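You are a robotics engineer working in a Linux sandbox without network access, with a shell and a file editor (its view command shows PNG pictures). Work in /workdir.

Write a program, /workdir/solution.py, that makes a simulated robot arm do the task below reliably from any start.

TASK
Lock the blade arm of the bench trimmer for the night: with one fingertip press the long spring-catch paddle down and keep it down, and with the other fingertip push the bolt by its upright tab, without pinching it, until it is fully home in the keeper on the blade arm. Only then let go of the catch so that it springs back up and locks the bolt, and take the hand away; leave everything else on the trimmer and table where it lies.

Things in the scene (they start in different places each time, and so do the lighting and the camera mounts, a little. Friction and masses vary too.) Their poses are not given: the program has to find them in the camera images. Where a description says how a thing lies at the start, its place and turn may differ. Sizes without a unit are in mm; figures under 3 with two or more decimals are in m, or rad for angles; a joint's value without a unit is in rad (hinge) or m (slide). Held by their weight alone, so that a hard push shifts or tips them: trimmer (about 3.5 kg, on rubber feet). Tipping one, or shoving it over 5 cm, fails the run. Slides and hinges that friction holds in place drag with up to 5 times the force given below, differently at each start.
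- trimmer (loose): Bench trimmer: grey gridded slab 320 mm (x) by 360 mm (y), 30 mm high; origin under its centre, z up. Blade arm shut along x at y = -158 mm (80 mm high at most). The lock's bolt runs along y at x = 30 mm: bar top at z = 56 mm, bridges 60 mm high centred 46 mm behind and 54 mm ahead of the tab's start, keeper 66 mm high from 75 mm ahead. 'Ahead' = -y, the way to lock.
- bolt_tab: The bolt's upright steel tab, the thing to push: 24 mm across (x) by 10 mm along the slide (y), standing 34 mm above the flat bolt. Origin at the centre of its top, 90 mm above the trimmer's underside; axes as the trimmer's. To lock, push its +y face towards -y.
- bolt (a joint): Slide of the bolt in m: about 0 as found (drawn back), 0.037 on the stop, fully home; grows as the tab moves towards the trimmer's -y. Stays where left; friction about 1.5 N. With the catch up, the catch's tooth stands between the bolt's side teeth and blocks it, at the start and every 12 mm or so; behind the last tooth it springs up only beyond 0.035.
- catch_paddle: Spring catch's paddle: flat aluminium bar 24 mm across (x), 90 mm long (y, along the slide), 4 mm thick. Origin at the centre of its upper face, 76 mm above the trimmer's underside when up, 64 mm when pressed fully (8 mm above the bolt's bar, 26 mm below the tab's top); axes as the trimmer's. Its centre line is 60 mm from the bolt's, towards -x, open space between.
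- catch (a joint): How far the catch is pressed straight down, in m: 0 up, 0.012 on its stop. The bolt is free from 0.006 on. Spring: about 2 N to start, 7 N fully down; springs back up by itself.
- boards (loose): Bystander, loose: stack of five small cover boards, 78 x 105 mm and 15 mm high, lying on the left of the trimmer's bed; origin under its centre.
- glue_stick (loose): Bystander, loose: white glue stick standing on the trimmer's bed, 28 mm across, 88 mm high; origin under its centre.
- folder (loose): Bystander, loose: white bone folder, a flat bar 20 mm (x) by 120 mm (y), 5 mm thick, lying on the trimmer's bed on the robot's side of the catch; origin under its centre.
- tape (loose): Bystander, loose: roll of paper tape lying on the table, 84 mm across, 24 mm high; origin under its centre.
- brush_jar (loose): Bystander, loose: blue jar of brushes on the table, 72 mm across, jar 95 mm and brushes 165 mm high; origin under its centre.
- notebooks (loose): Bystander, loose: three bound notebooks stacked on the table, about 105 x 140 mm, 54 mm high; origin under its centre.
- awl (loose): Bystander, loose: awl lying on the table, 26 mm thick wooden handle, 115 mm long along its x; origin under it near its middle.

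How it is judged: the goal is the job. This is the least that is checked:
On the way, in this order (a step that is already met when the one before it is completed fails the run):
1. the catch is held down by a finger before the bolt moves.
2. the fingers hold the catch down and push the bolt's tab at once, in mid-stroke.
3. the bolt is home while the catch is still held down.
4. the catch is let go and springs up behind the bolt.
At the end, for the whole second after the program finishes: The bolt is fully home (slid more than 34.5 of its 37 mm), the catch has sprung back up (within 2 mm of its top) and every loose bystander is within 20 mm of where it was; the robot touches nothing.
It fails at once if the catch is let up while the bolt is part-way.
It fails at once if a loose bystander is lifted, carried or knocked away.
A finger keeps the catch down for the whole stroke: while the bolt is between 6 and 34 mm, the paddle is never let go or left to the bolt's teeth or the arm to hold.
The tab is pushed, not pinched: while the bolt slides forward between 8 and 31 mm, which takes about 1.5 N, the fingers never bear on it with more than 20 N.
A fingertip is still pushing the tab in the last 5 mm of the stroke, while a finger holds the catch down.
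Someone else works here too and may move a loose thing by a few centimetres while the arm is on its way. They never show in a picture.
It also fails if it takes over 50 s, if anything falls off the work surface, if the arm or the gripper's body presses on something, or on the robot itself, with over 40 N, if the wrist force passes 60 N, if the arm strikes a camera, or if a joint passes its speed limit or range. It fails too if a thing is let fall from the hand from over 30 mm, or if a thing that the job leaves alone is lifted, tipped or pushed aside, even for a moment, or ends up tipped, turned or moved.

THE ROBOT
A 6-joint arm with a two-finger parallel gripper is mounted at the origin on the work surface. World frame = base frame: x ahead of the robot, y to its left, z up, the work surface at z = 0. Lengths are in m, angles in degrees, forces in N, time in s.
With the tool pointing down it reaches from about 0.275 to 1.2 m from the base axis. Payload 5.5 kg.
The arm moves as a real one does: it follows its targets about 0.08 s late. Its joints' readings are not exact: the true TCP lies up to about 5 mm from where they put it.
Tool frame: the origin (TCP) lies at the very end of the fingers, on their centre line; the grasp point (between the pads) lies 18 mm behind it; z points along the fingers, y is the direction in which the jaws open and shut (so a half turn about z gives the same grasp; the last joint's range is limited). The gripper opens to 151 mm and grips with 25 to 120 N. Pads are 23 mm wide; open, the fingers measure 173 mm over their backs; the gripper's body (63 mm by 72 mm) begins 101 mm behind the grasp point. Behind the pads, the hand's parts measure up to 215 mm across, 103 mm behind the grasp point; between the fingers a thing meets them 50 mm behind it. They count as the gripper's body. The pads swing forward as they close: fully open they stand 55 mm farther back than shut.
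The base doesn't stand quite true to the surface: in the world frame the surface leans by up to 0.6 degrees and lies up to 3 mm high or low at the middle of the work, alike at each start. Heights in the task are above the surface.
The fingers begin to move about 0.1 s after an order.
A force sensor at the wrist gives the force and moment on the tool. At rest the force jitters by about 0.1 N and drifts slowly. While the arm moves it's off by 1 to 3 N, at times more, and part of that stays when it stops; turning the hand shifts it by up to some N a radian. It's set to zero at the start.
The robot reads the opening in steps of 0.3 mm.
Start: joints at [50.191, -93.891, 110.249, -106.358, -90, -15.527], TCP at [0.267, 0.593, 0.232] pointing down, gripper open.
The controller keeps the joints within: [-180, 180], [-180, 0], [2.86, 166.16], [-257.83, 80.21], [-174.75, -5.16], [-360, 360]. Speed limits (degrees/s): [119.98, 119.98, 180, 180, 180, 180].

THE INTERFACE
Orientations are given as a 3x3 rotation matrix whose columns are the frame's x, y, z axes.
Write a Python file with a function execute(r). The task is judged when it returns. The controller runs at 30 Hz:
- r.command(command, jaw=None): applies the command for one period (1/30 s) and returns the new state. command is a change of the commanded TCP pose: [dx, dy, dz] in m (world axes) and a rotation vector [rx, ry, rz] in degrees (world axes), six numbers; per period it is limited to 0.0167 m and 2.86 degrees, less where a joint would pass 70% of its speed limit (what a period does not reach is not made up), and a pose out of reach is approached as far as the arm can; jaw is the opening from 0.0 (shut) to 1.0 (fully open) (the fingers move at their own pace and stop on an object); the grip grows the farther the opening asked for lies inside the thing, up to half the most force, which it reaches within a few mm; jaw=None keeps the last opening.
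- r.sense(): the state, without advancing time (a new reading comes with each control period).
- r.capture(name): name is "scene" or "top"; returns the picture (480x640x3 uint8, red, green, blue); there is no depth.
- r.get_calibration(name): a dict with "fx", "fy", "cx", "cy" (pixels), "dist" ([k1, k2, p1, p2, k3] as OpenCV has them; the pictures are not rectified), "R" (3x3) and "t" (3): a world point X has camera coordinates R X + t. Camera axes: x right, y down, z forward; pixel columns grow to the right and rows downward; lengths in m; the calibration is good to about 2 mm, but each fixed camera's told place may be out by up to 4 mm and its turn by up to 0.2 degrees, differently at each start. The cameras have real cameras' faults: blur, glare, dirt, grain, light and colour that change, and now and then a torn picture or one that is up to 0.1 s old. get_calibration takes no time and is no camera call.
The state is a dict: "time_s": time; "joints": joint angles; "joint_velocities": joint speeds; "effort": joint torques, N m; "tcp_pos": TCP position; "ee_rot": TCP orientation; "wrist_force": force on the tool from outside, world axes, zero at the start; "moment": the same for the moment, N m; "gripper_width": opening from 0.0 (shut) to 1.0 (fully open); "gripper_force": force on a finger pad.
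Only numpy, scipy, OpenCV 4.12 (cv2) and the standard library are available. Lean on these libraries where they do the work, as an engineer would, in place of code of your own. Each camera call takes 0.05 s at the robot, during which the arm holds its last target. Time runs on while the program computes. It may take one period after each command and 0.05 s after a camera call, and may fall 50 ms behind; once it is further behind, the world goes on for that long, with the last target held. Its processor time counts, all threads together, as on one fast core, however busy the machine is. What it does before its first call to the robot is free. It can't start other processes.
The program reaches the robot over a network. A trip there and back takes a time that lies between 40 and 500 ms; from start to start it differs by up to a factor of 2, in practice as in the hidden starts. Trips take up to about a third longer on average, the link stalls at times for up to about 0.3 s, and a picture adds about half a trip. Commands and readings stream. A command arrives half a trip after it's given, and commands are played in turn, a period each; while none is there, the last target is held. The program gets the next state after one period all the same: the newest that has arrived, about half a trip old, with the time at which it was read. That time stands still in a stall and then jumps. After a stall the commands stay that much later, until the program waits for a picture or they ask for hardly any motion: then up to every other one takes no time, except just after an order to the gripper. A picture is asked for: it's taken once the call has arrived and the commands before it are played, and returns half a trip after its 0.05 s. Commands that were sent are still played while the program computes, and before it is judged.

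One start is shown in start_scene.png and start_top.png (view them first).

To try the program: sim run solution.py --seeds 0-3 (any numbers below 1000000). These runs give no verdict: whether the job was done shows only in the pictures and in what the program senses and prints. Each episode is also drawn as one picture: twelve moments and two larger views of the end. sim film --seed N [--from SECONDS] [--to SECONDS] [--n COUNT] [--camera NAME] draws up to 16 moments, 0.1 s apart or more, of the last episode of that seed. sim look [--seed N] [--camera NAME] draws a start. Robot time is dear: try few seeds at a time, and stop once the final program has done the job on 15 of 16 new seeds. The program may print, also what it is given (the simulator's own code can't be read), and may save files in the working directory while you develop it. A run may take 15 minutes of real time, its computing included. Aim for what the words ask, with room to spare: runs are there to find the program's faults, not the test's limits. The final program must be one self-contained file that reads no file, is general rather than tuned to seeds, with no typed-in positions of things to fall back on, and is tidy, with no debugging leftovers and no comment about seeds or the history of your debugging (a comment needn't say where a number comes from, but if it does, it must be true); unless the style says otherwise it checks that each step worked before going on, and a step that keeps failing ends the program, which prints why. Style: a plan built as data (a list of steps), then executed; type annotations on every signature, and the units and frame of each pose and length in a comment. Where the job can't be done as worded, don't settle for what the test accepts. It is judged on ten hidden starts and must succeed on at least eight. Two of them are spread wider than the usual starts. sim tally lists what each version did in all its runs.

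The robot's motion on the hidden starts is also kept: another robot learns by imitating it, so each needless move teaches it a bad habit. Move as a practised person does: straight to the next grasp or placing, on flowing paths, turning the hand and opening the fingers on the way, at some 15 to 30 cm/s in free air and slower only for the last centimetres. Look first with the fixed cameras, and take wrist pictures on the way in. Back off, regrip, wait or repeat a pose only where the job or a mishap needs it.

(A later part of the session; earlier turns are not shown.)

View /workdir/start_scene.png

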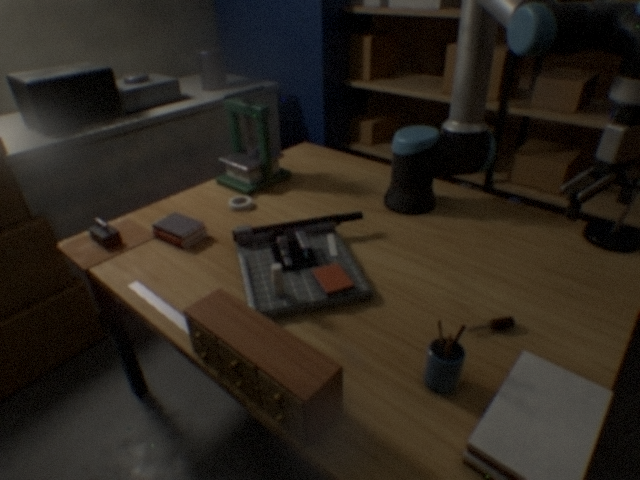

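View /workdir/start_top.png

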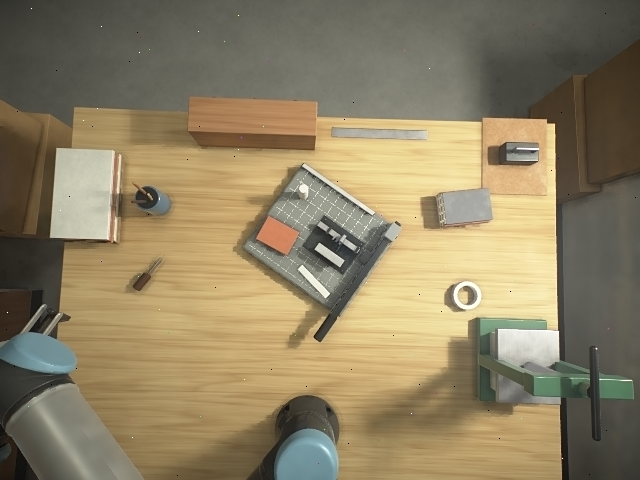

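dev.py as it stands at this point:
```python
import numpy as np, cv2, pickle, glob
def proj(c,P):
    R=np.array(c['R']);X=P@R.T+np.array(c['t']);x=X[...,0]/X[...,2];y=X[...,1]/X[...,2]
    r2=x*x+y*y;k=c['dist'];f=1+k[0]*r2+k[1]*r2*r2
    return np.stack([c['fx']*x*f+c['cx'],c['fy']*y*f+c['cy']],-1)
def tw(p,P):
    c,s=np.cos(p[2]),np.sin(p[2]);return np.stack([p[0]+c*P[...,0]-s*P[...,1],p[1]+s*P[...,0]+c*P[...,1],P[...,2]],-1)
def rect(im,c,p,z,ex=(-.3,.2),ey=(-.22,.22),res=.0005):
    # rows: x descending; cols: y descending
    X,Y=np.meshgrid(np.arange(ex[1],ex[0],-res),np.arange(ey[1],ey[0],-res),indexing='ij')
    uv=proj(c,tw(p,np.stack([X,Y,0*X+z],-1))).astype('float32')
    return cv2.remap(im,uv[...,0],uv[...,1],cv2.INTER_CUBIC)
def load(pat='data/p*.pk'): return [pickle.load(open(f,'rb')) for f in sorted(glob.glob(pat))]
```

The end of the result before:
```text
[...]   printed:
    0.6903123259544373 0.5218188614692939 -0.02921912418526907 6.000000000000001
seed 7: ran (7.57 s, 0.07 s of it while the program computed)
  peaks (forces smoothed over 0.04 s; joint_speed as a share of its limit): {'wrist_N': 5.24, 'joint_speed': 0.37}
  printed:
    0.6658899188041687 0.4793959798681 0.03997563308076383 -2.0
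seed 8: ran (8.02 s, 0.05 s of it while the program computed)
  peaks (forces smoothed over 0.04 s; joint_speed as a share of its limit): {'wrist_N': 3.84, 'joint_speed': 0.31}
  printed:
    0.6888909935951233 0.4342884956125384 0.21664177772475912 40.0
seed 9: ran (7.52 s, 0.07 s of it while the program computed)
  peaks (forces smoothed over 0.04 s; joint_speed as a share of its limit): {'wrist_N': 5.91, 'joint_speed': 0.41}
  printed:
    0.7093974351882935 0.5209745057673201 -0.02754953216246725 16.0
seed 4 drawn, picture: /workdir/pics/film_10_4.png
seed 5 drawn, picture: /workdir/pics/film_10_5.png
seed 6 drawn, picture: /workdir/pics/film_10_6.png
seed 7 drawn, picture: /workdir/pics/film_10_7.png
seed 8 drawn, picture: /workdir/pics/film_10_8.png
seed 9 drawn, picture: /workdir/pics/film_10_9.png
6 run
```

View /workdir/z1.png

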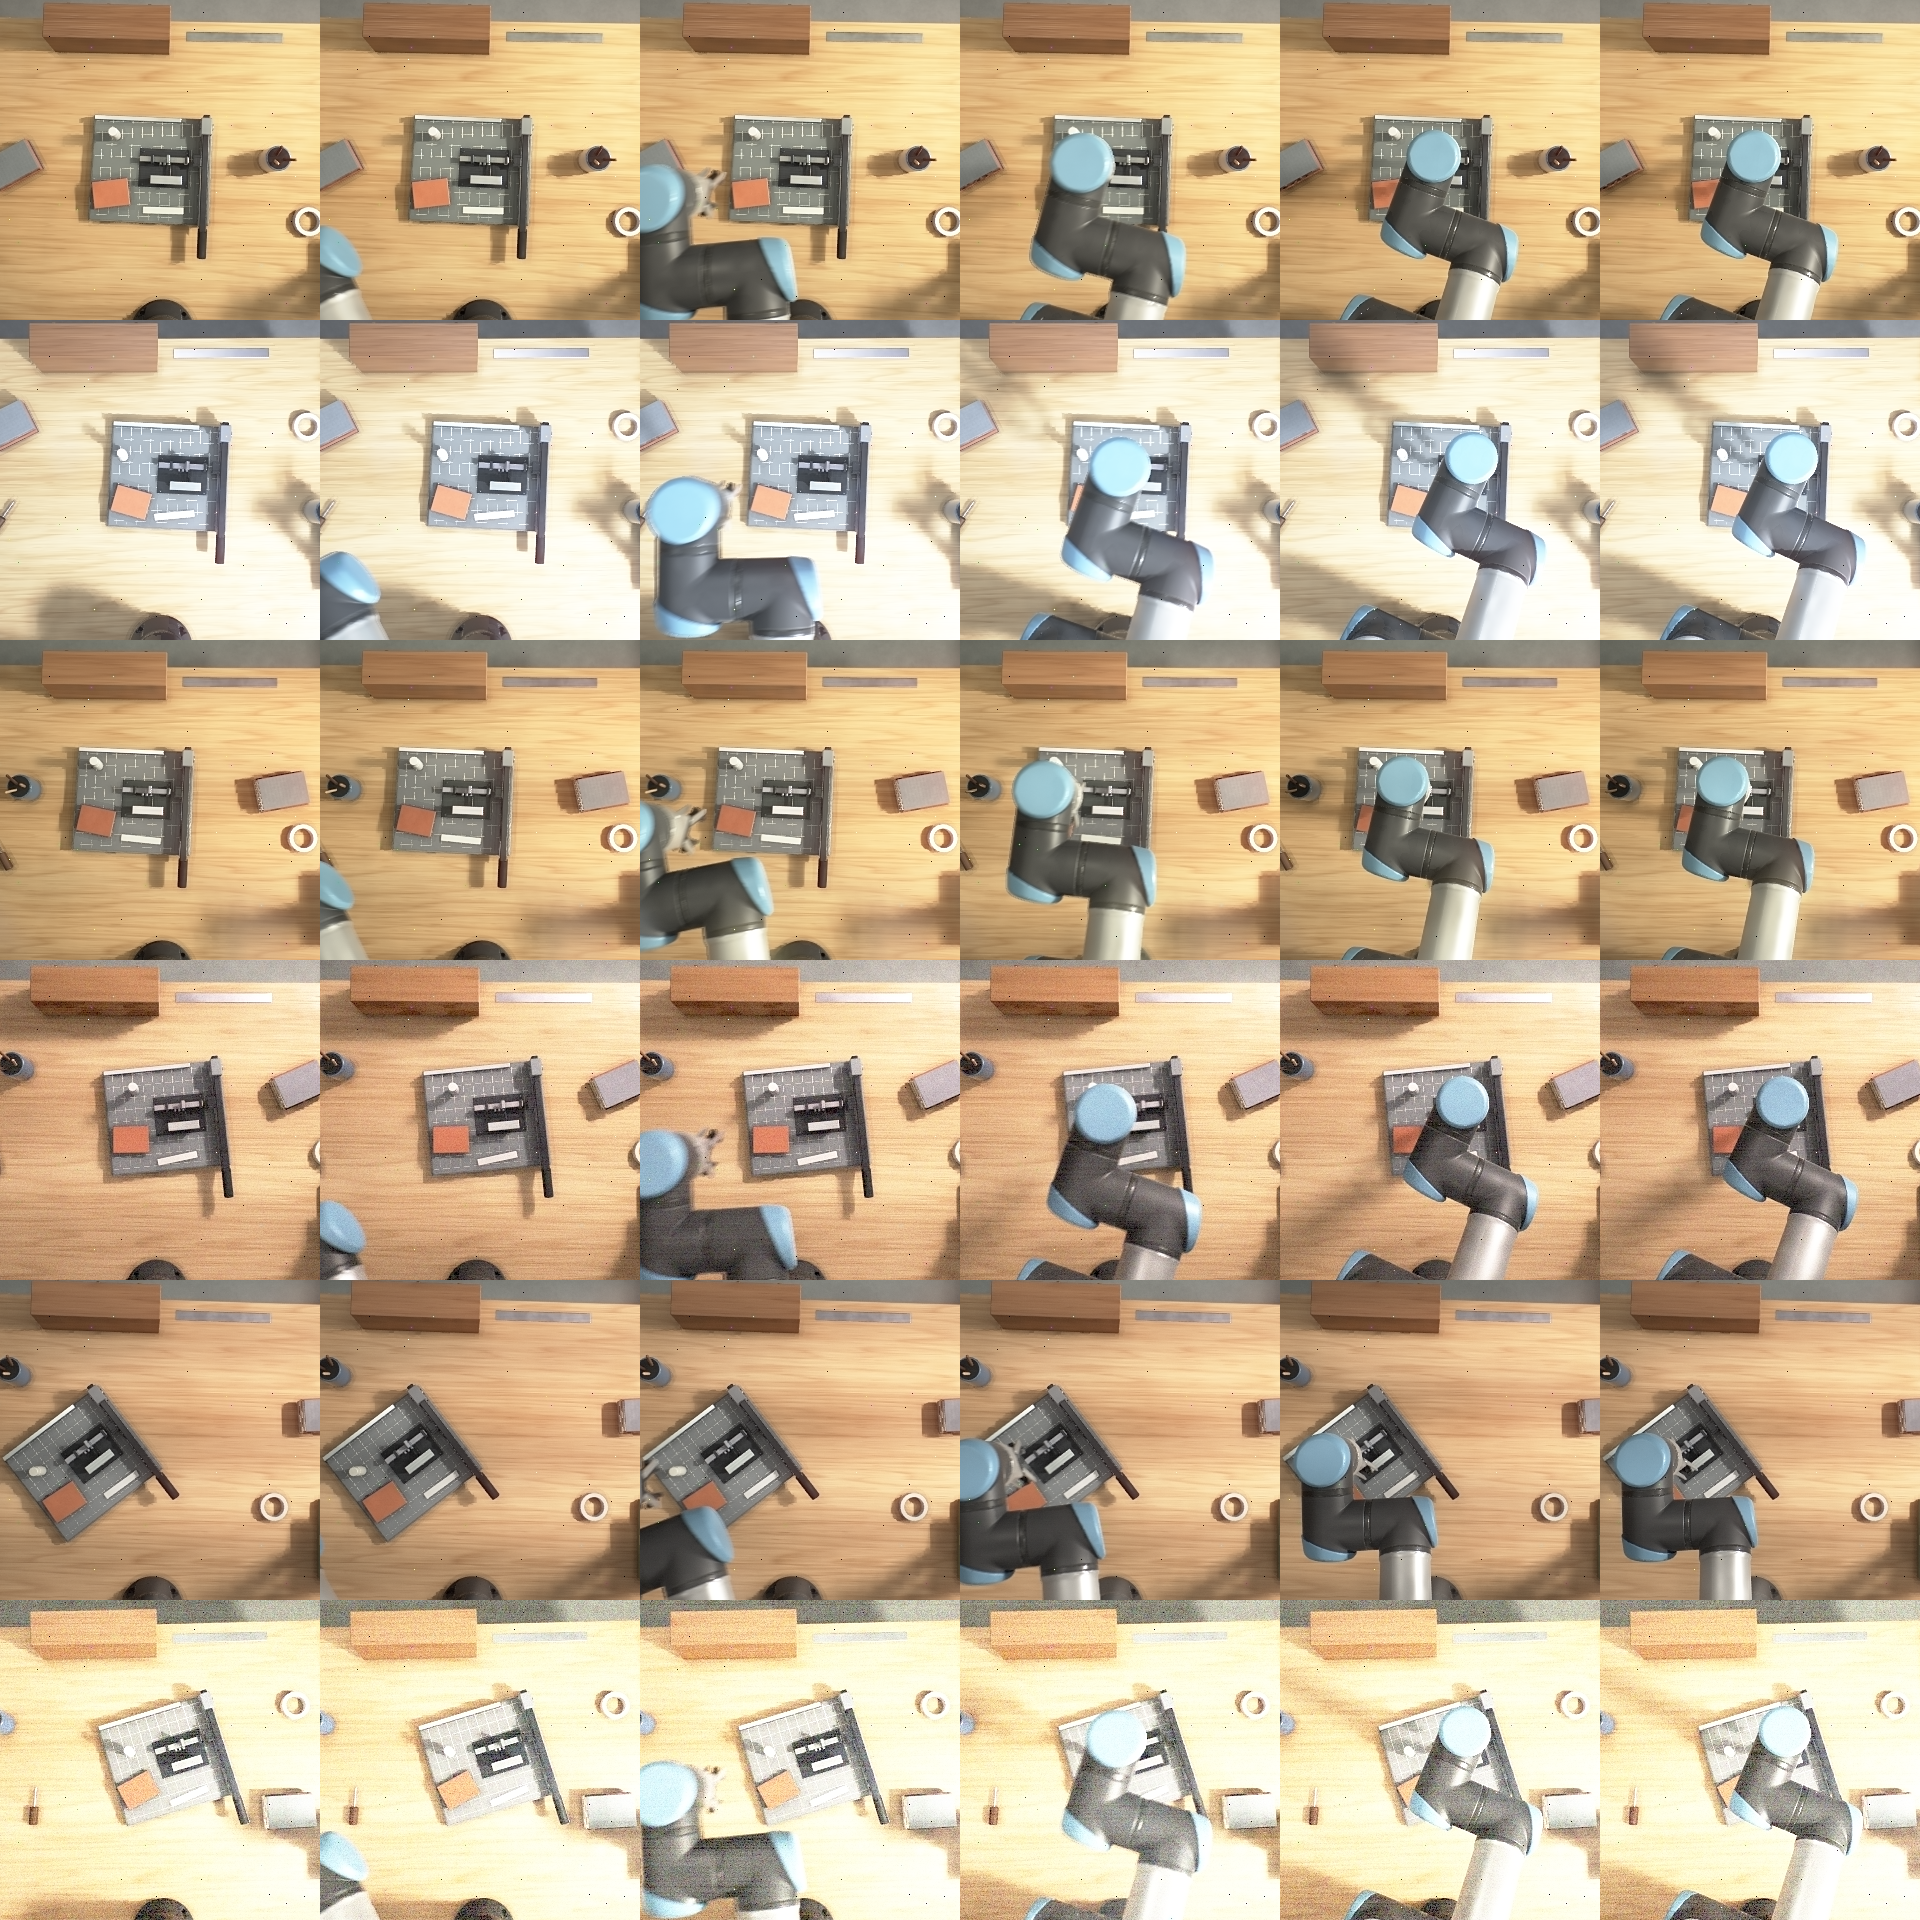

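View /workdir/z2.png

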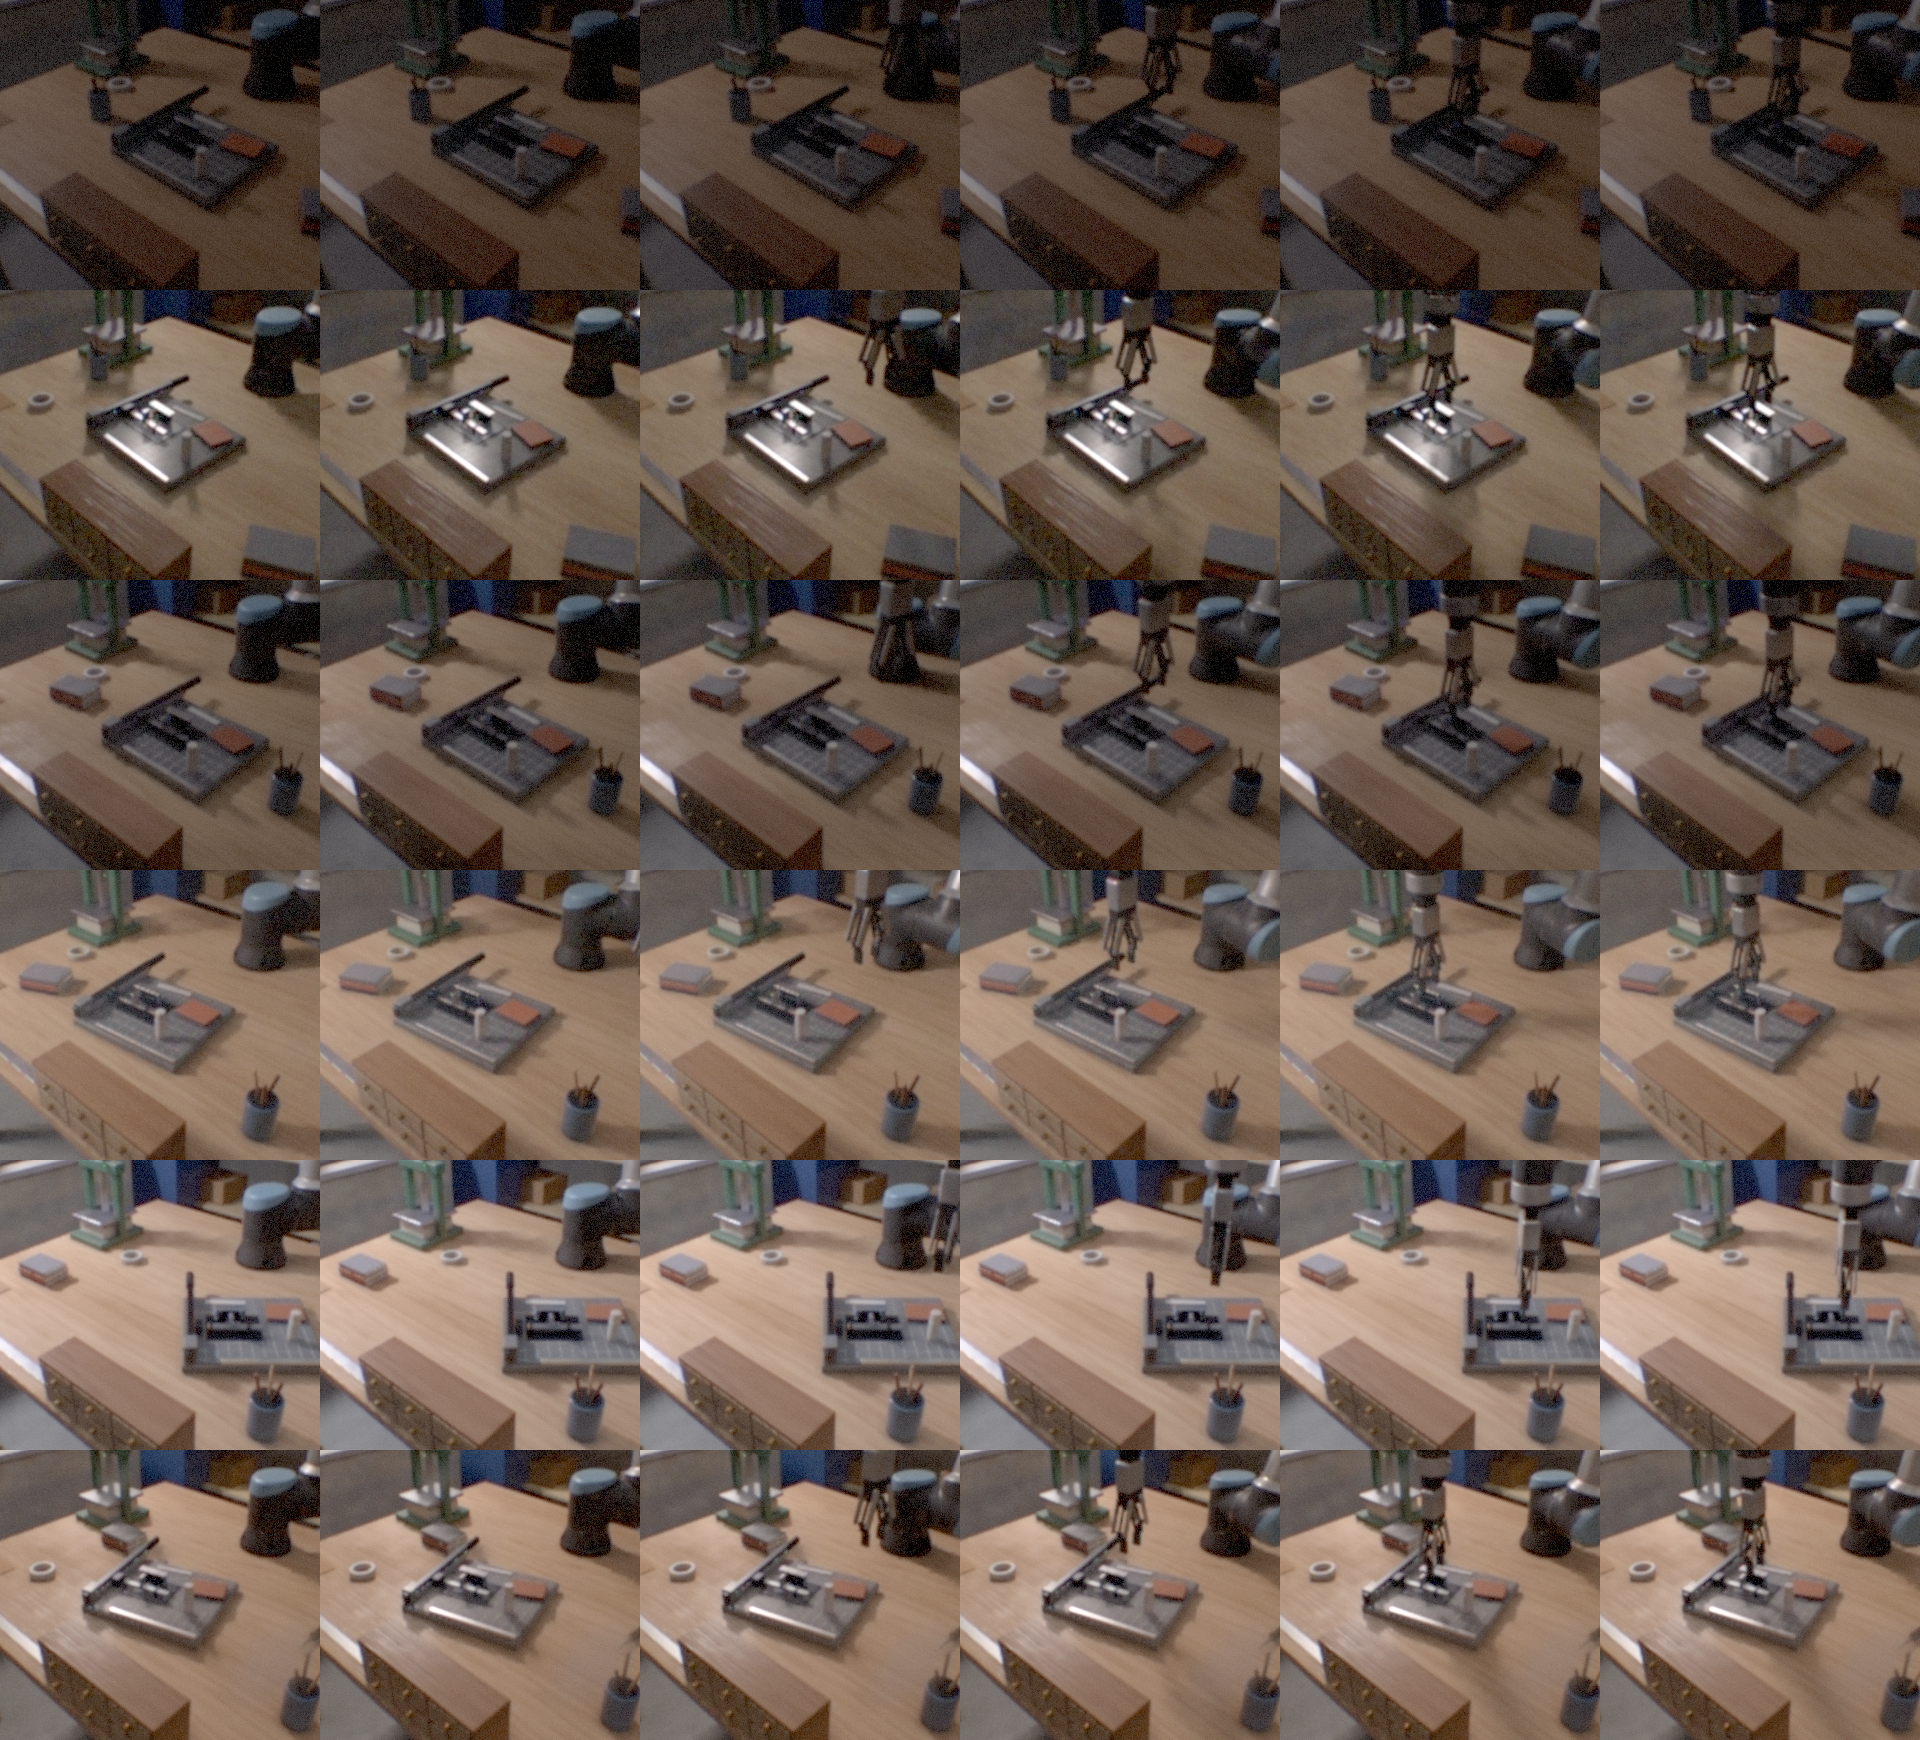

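```bash
cd /workdir; cat > a4.py <<'E'
from dev import *
D=load('data/q*')
ims=[cv2.absdiff(d['top'],d['shots'][-1][1])*np.uint8(1) for d in D]
cv2.imwrite('z1.png',cv2.convertScaleAbs(np.vstack([np.hstack(ims[:3]),np.hstack(ims[3:])]),alpha=2.5))
np.set_printoptions(precision=3,suppress=True,linewidth=150)
for s in D[0]['log'][::3]: print(round(s['time_s'],3),s['tcp_pos'],s['wrist_force'],s['moment'],round(s['gripper_width']*151,1))
E
python3 a4.py; python3 -c "import matplotlib"
```

View /workdir/z1.png

View /workdir/pics/film_10_8.png

```text
0.425 [0.267 0.593 0.232] [-0.116 -0.023 -0.034] [0.003 0.005 0.001] 150.9
0.525 [0.267 0.592 0.232] [-0.014  0.136  0.055] [0.034 0.005 0.002] 150.9
0.625 [0.268 0.591 0.232] [-0.366  0.695 -0.432] [0.13  0.045 0.007] 147.3
0.725 [0.27  0.586 0.232] [-0.91   1.043 -0.096] [0.131 0.05  0.005] 135.6
0.825 [0.273 0.576 0.233] [-0.097  0.946  0.22 ] [0.129 0.045 0.003] 120.3
0.925 [0.278 0.563 0.234] [-0.378  0.529  0.047] [0.12  0.049 0.002] 101.7
1.025 [0.285 0.546 0.235] [-0.744  0.018 -0.385] [0.112 0.033 0.005] 82.0
1.125 [0.292 0.526 0.236] [ 0.271  0.717 -0.903] [0.102 0.041 0.004] 65.9
1.225 [0.301 0.503 0.237] [ 0.762  0.915 -0.493] [ 0.082  0.027 -0.008] 50.3
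1.325 [0.31  0.477 0.238] [-0.649  0.452  0.533] [0.065 0.03  0.004] 49.0
1.792 [0.335 0.411 0.24 ] [-0.056 -0.219  0.123] [0.003 0.026 0.001] 49.0
1.892 [0.335 0.41  0.24 ] [-2.651  7.07  -0.666] [1.205 0.503 0.009] 49.0
1.992 [0.343 0.388 0.24 ] [ 0.519  1.682 -0.613] [0.237 0.088 0.003] 49.0
2.092 [0.355 0.357 0.24 ] [-0.221 -0.26   0.546] [0.031 0.022 0.001] 49.0
2.192 [0.367 0.325 0.24 ] [-0.242 -0.216 -0.674] [ 0.008  0.014 -0.002] 49.0
2.292 [0.379 0.292 0.238] [-0.07   0.604  0.023] [-0.006  0.004  0.   ] 49.0
2.392 [0.391 0.26  0.236] [ 0.13   0.345 -0.161] [-0.019  0.011  0.005] 49.0
2.858 [0.413 0.202 0.23 ] [0.099 0.322 0.203] [0.024 0.013 0.002] 49.0
2.967 [0.415 0.196 0.229] [-2.134  4.162  0.818] [0.793 0.324 0.009] 49.0
3.067 [0.424 0.173 0.225] [ 0.339 -0.098  0.117] [0.035 0.024 0.006] 49.0
3.167 [0.433 0.147 0.219] [ 0.838 -0.414  0.148] [-0.051 -0.011  0.   ] 49.0
3.267 [0.442 0.124 0.212] [ 0.458 -0.952  0.351] [-0.069 -0.008 -0.005] 49.0
3.367 [0.45  0.103 0.204] [ 0.08  -0.662  0.909] [-0.069 -0.008  0.003] 49.0
3.467 [0.456 0.085 0.195] [-0.242 -0.671  0.219] [-0.061 -0.008  0.005] 49.0
3.933 [0.465 0.061 0.18 ] [-0.766  0.634 -0.035] [0.117 0.113 0.001] 49.0
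4.033 [0.467 0.056 0.176] [0.404 1.257 0.866] [ 0.154  0.062 -0.001] 49.0
4.133 [0.471 0.046 0.166] [-0.783 -0.974 -0.016] [-0.048  0.01   0.011] 49.0
4.233 [0.474 0.038 0.155] [-0.051 -0.254  0.   ] [-0.049  0.008  0.004] 49.0
4.333 [0.476 0.033 0.145] [-0.044 -0.029 -0.257] [-0.033  0.012  0.007] 49.0
4.433 [0.477 0.029 0.135] [ 0.572 -0.029  0.124] [-0.03   0.002 -0.001] 49.0
4.533 [0.478 0.026 0.127] [-0.447  0.083 -0.079] [-0.01   0.025  0.004] 49.0
4.633 [0.478 0.025 0.119] [-0.489  0.349 -0.279] [0.008 0.021 0.001] 49.0
4.733 [0.479 0.024 0.113] [-0.138  0.163  0.257] [ 0.007  0.019 -0.004] 49.0
4.833 [0.479 0.024 0.108] [-0.431  0.15   0.062] [0.023 0.034 0.007] 49.0
5.3 [0.479 0.024 0.105] [-0.122  0.106  0.253] [0.025 0.022 0.002] 49.0
5.392 [0.479 0.024 0.105] [-0.205 -0.04   0.224] [0.017 0.021 0.006] 49.0
5.5 [0.479 0.024 0.105] [-0.275  0.001  0.285] [ 0.02   0.021 -0.004] 49.0
5.6 [0.479 0.024 0.105] [-0.15   0.261  0.345] [0.022 0.023 0.001] 49.0
5.7 [0.479 0.024 0.105] [-0.089  0.04   0.165] [0.023 0.029 0.   ] 49.0
5.8 [0.479 0.024 0.105] [-0.126  0.052  0.16 ] [0.023 0.025 0.   ] 49.0
Traceback (most recent call last):
  File "<string>", line 1, in <module>
    import matplotlib
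ModuleNotFoundError: No module named 'matplotlib'
```

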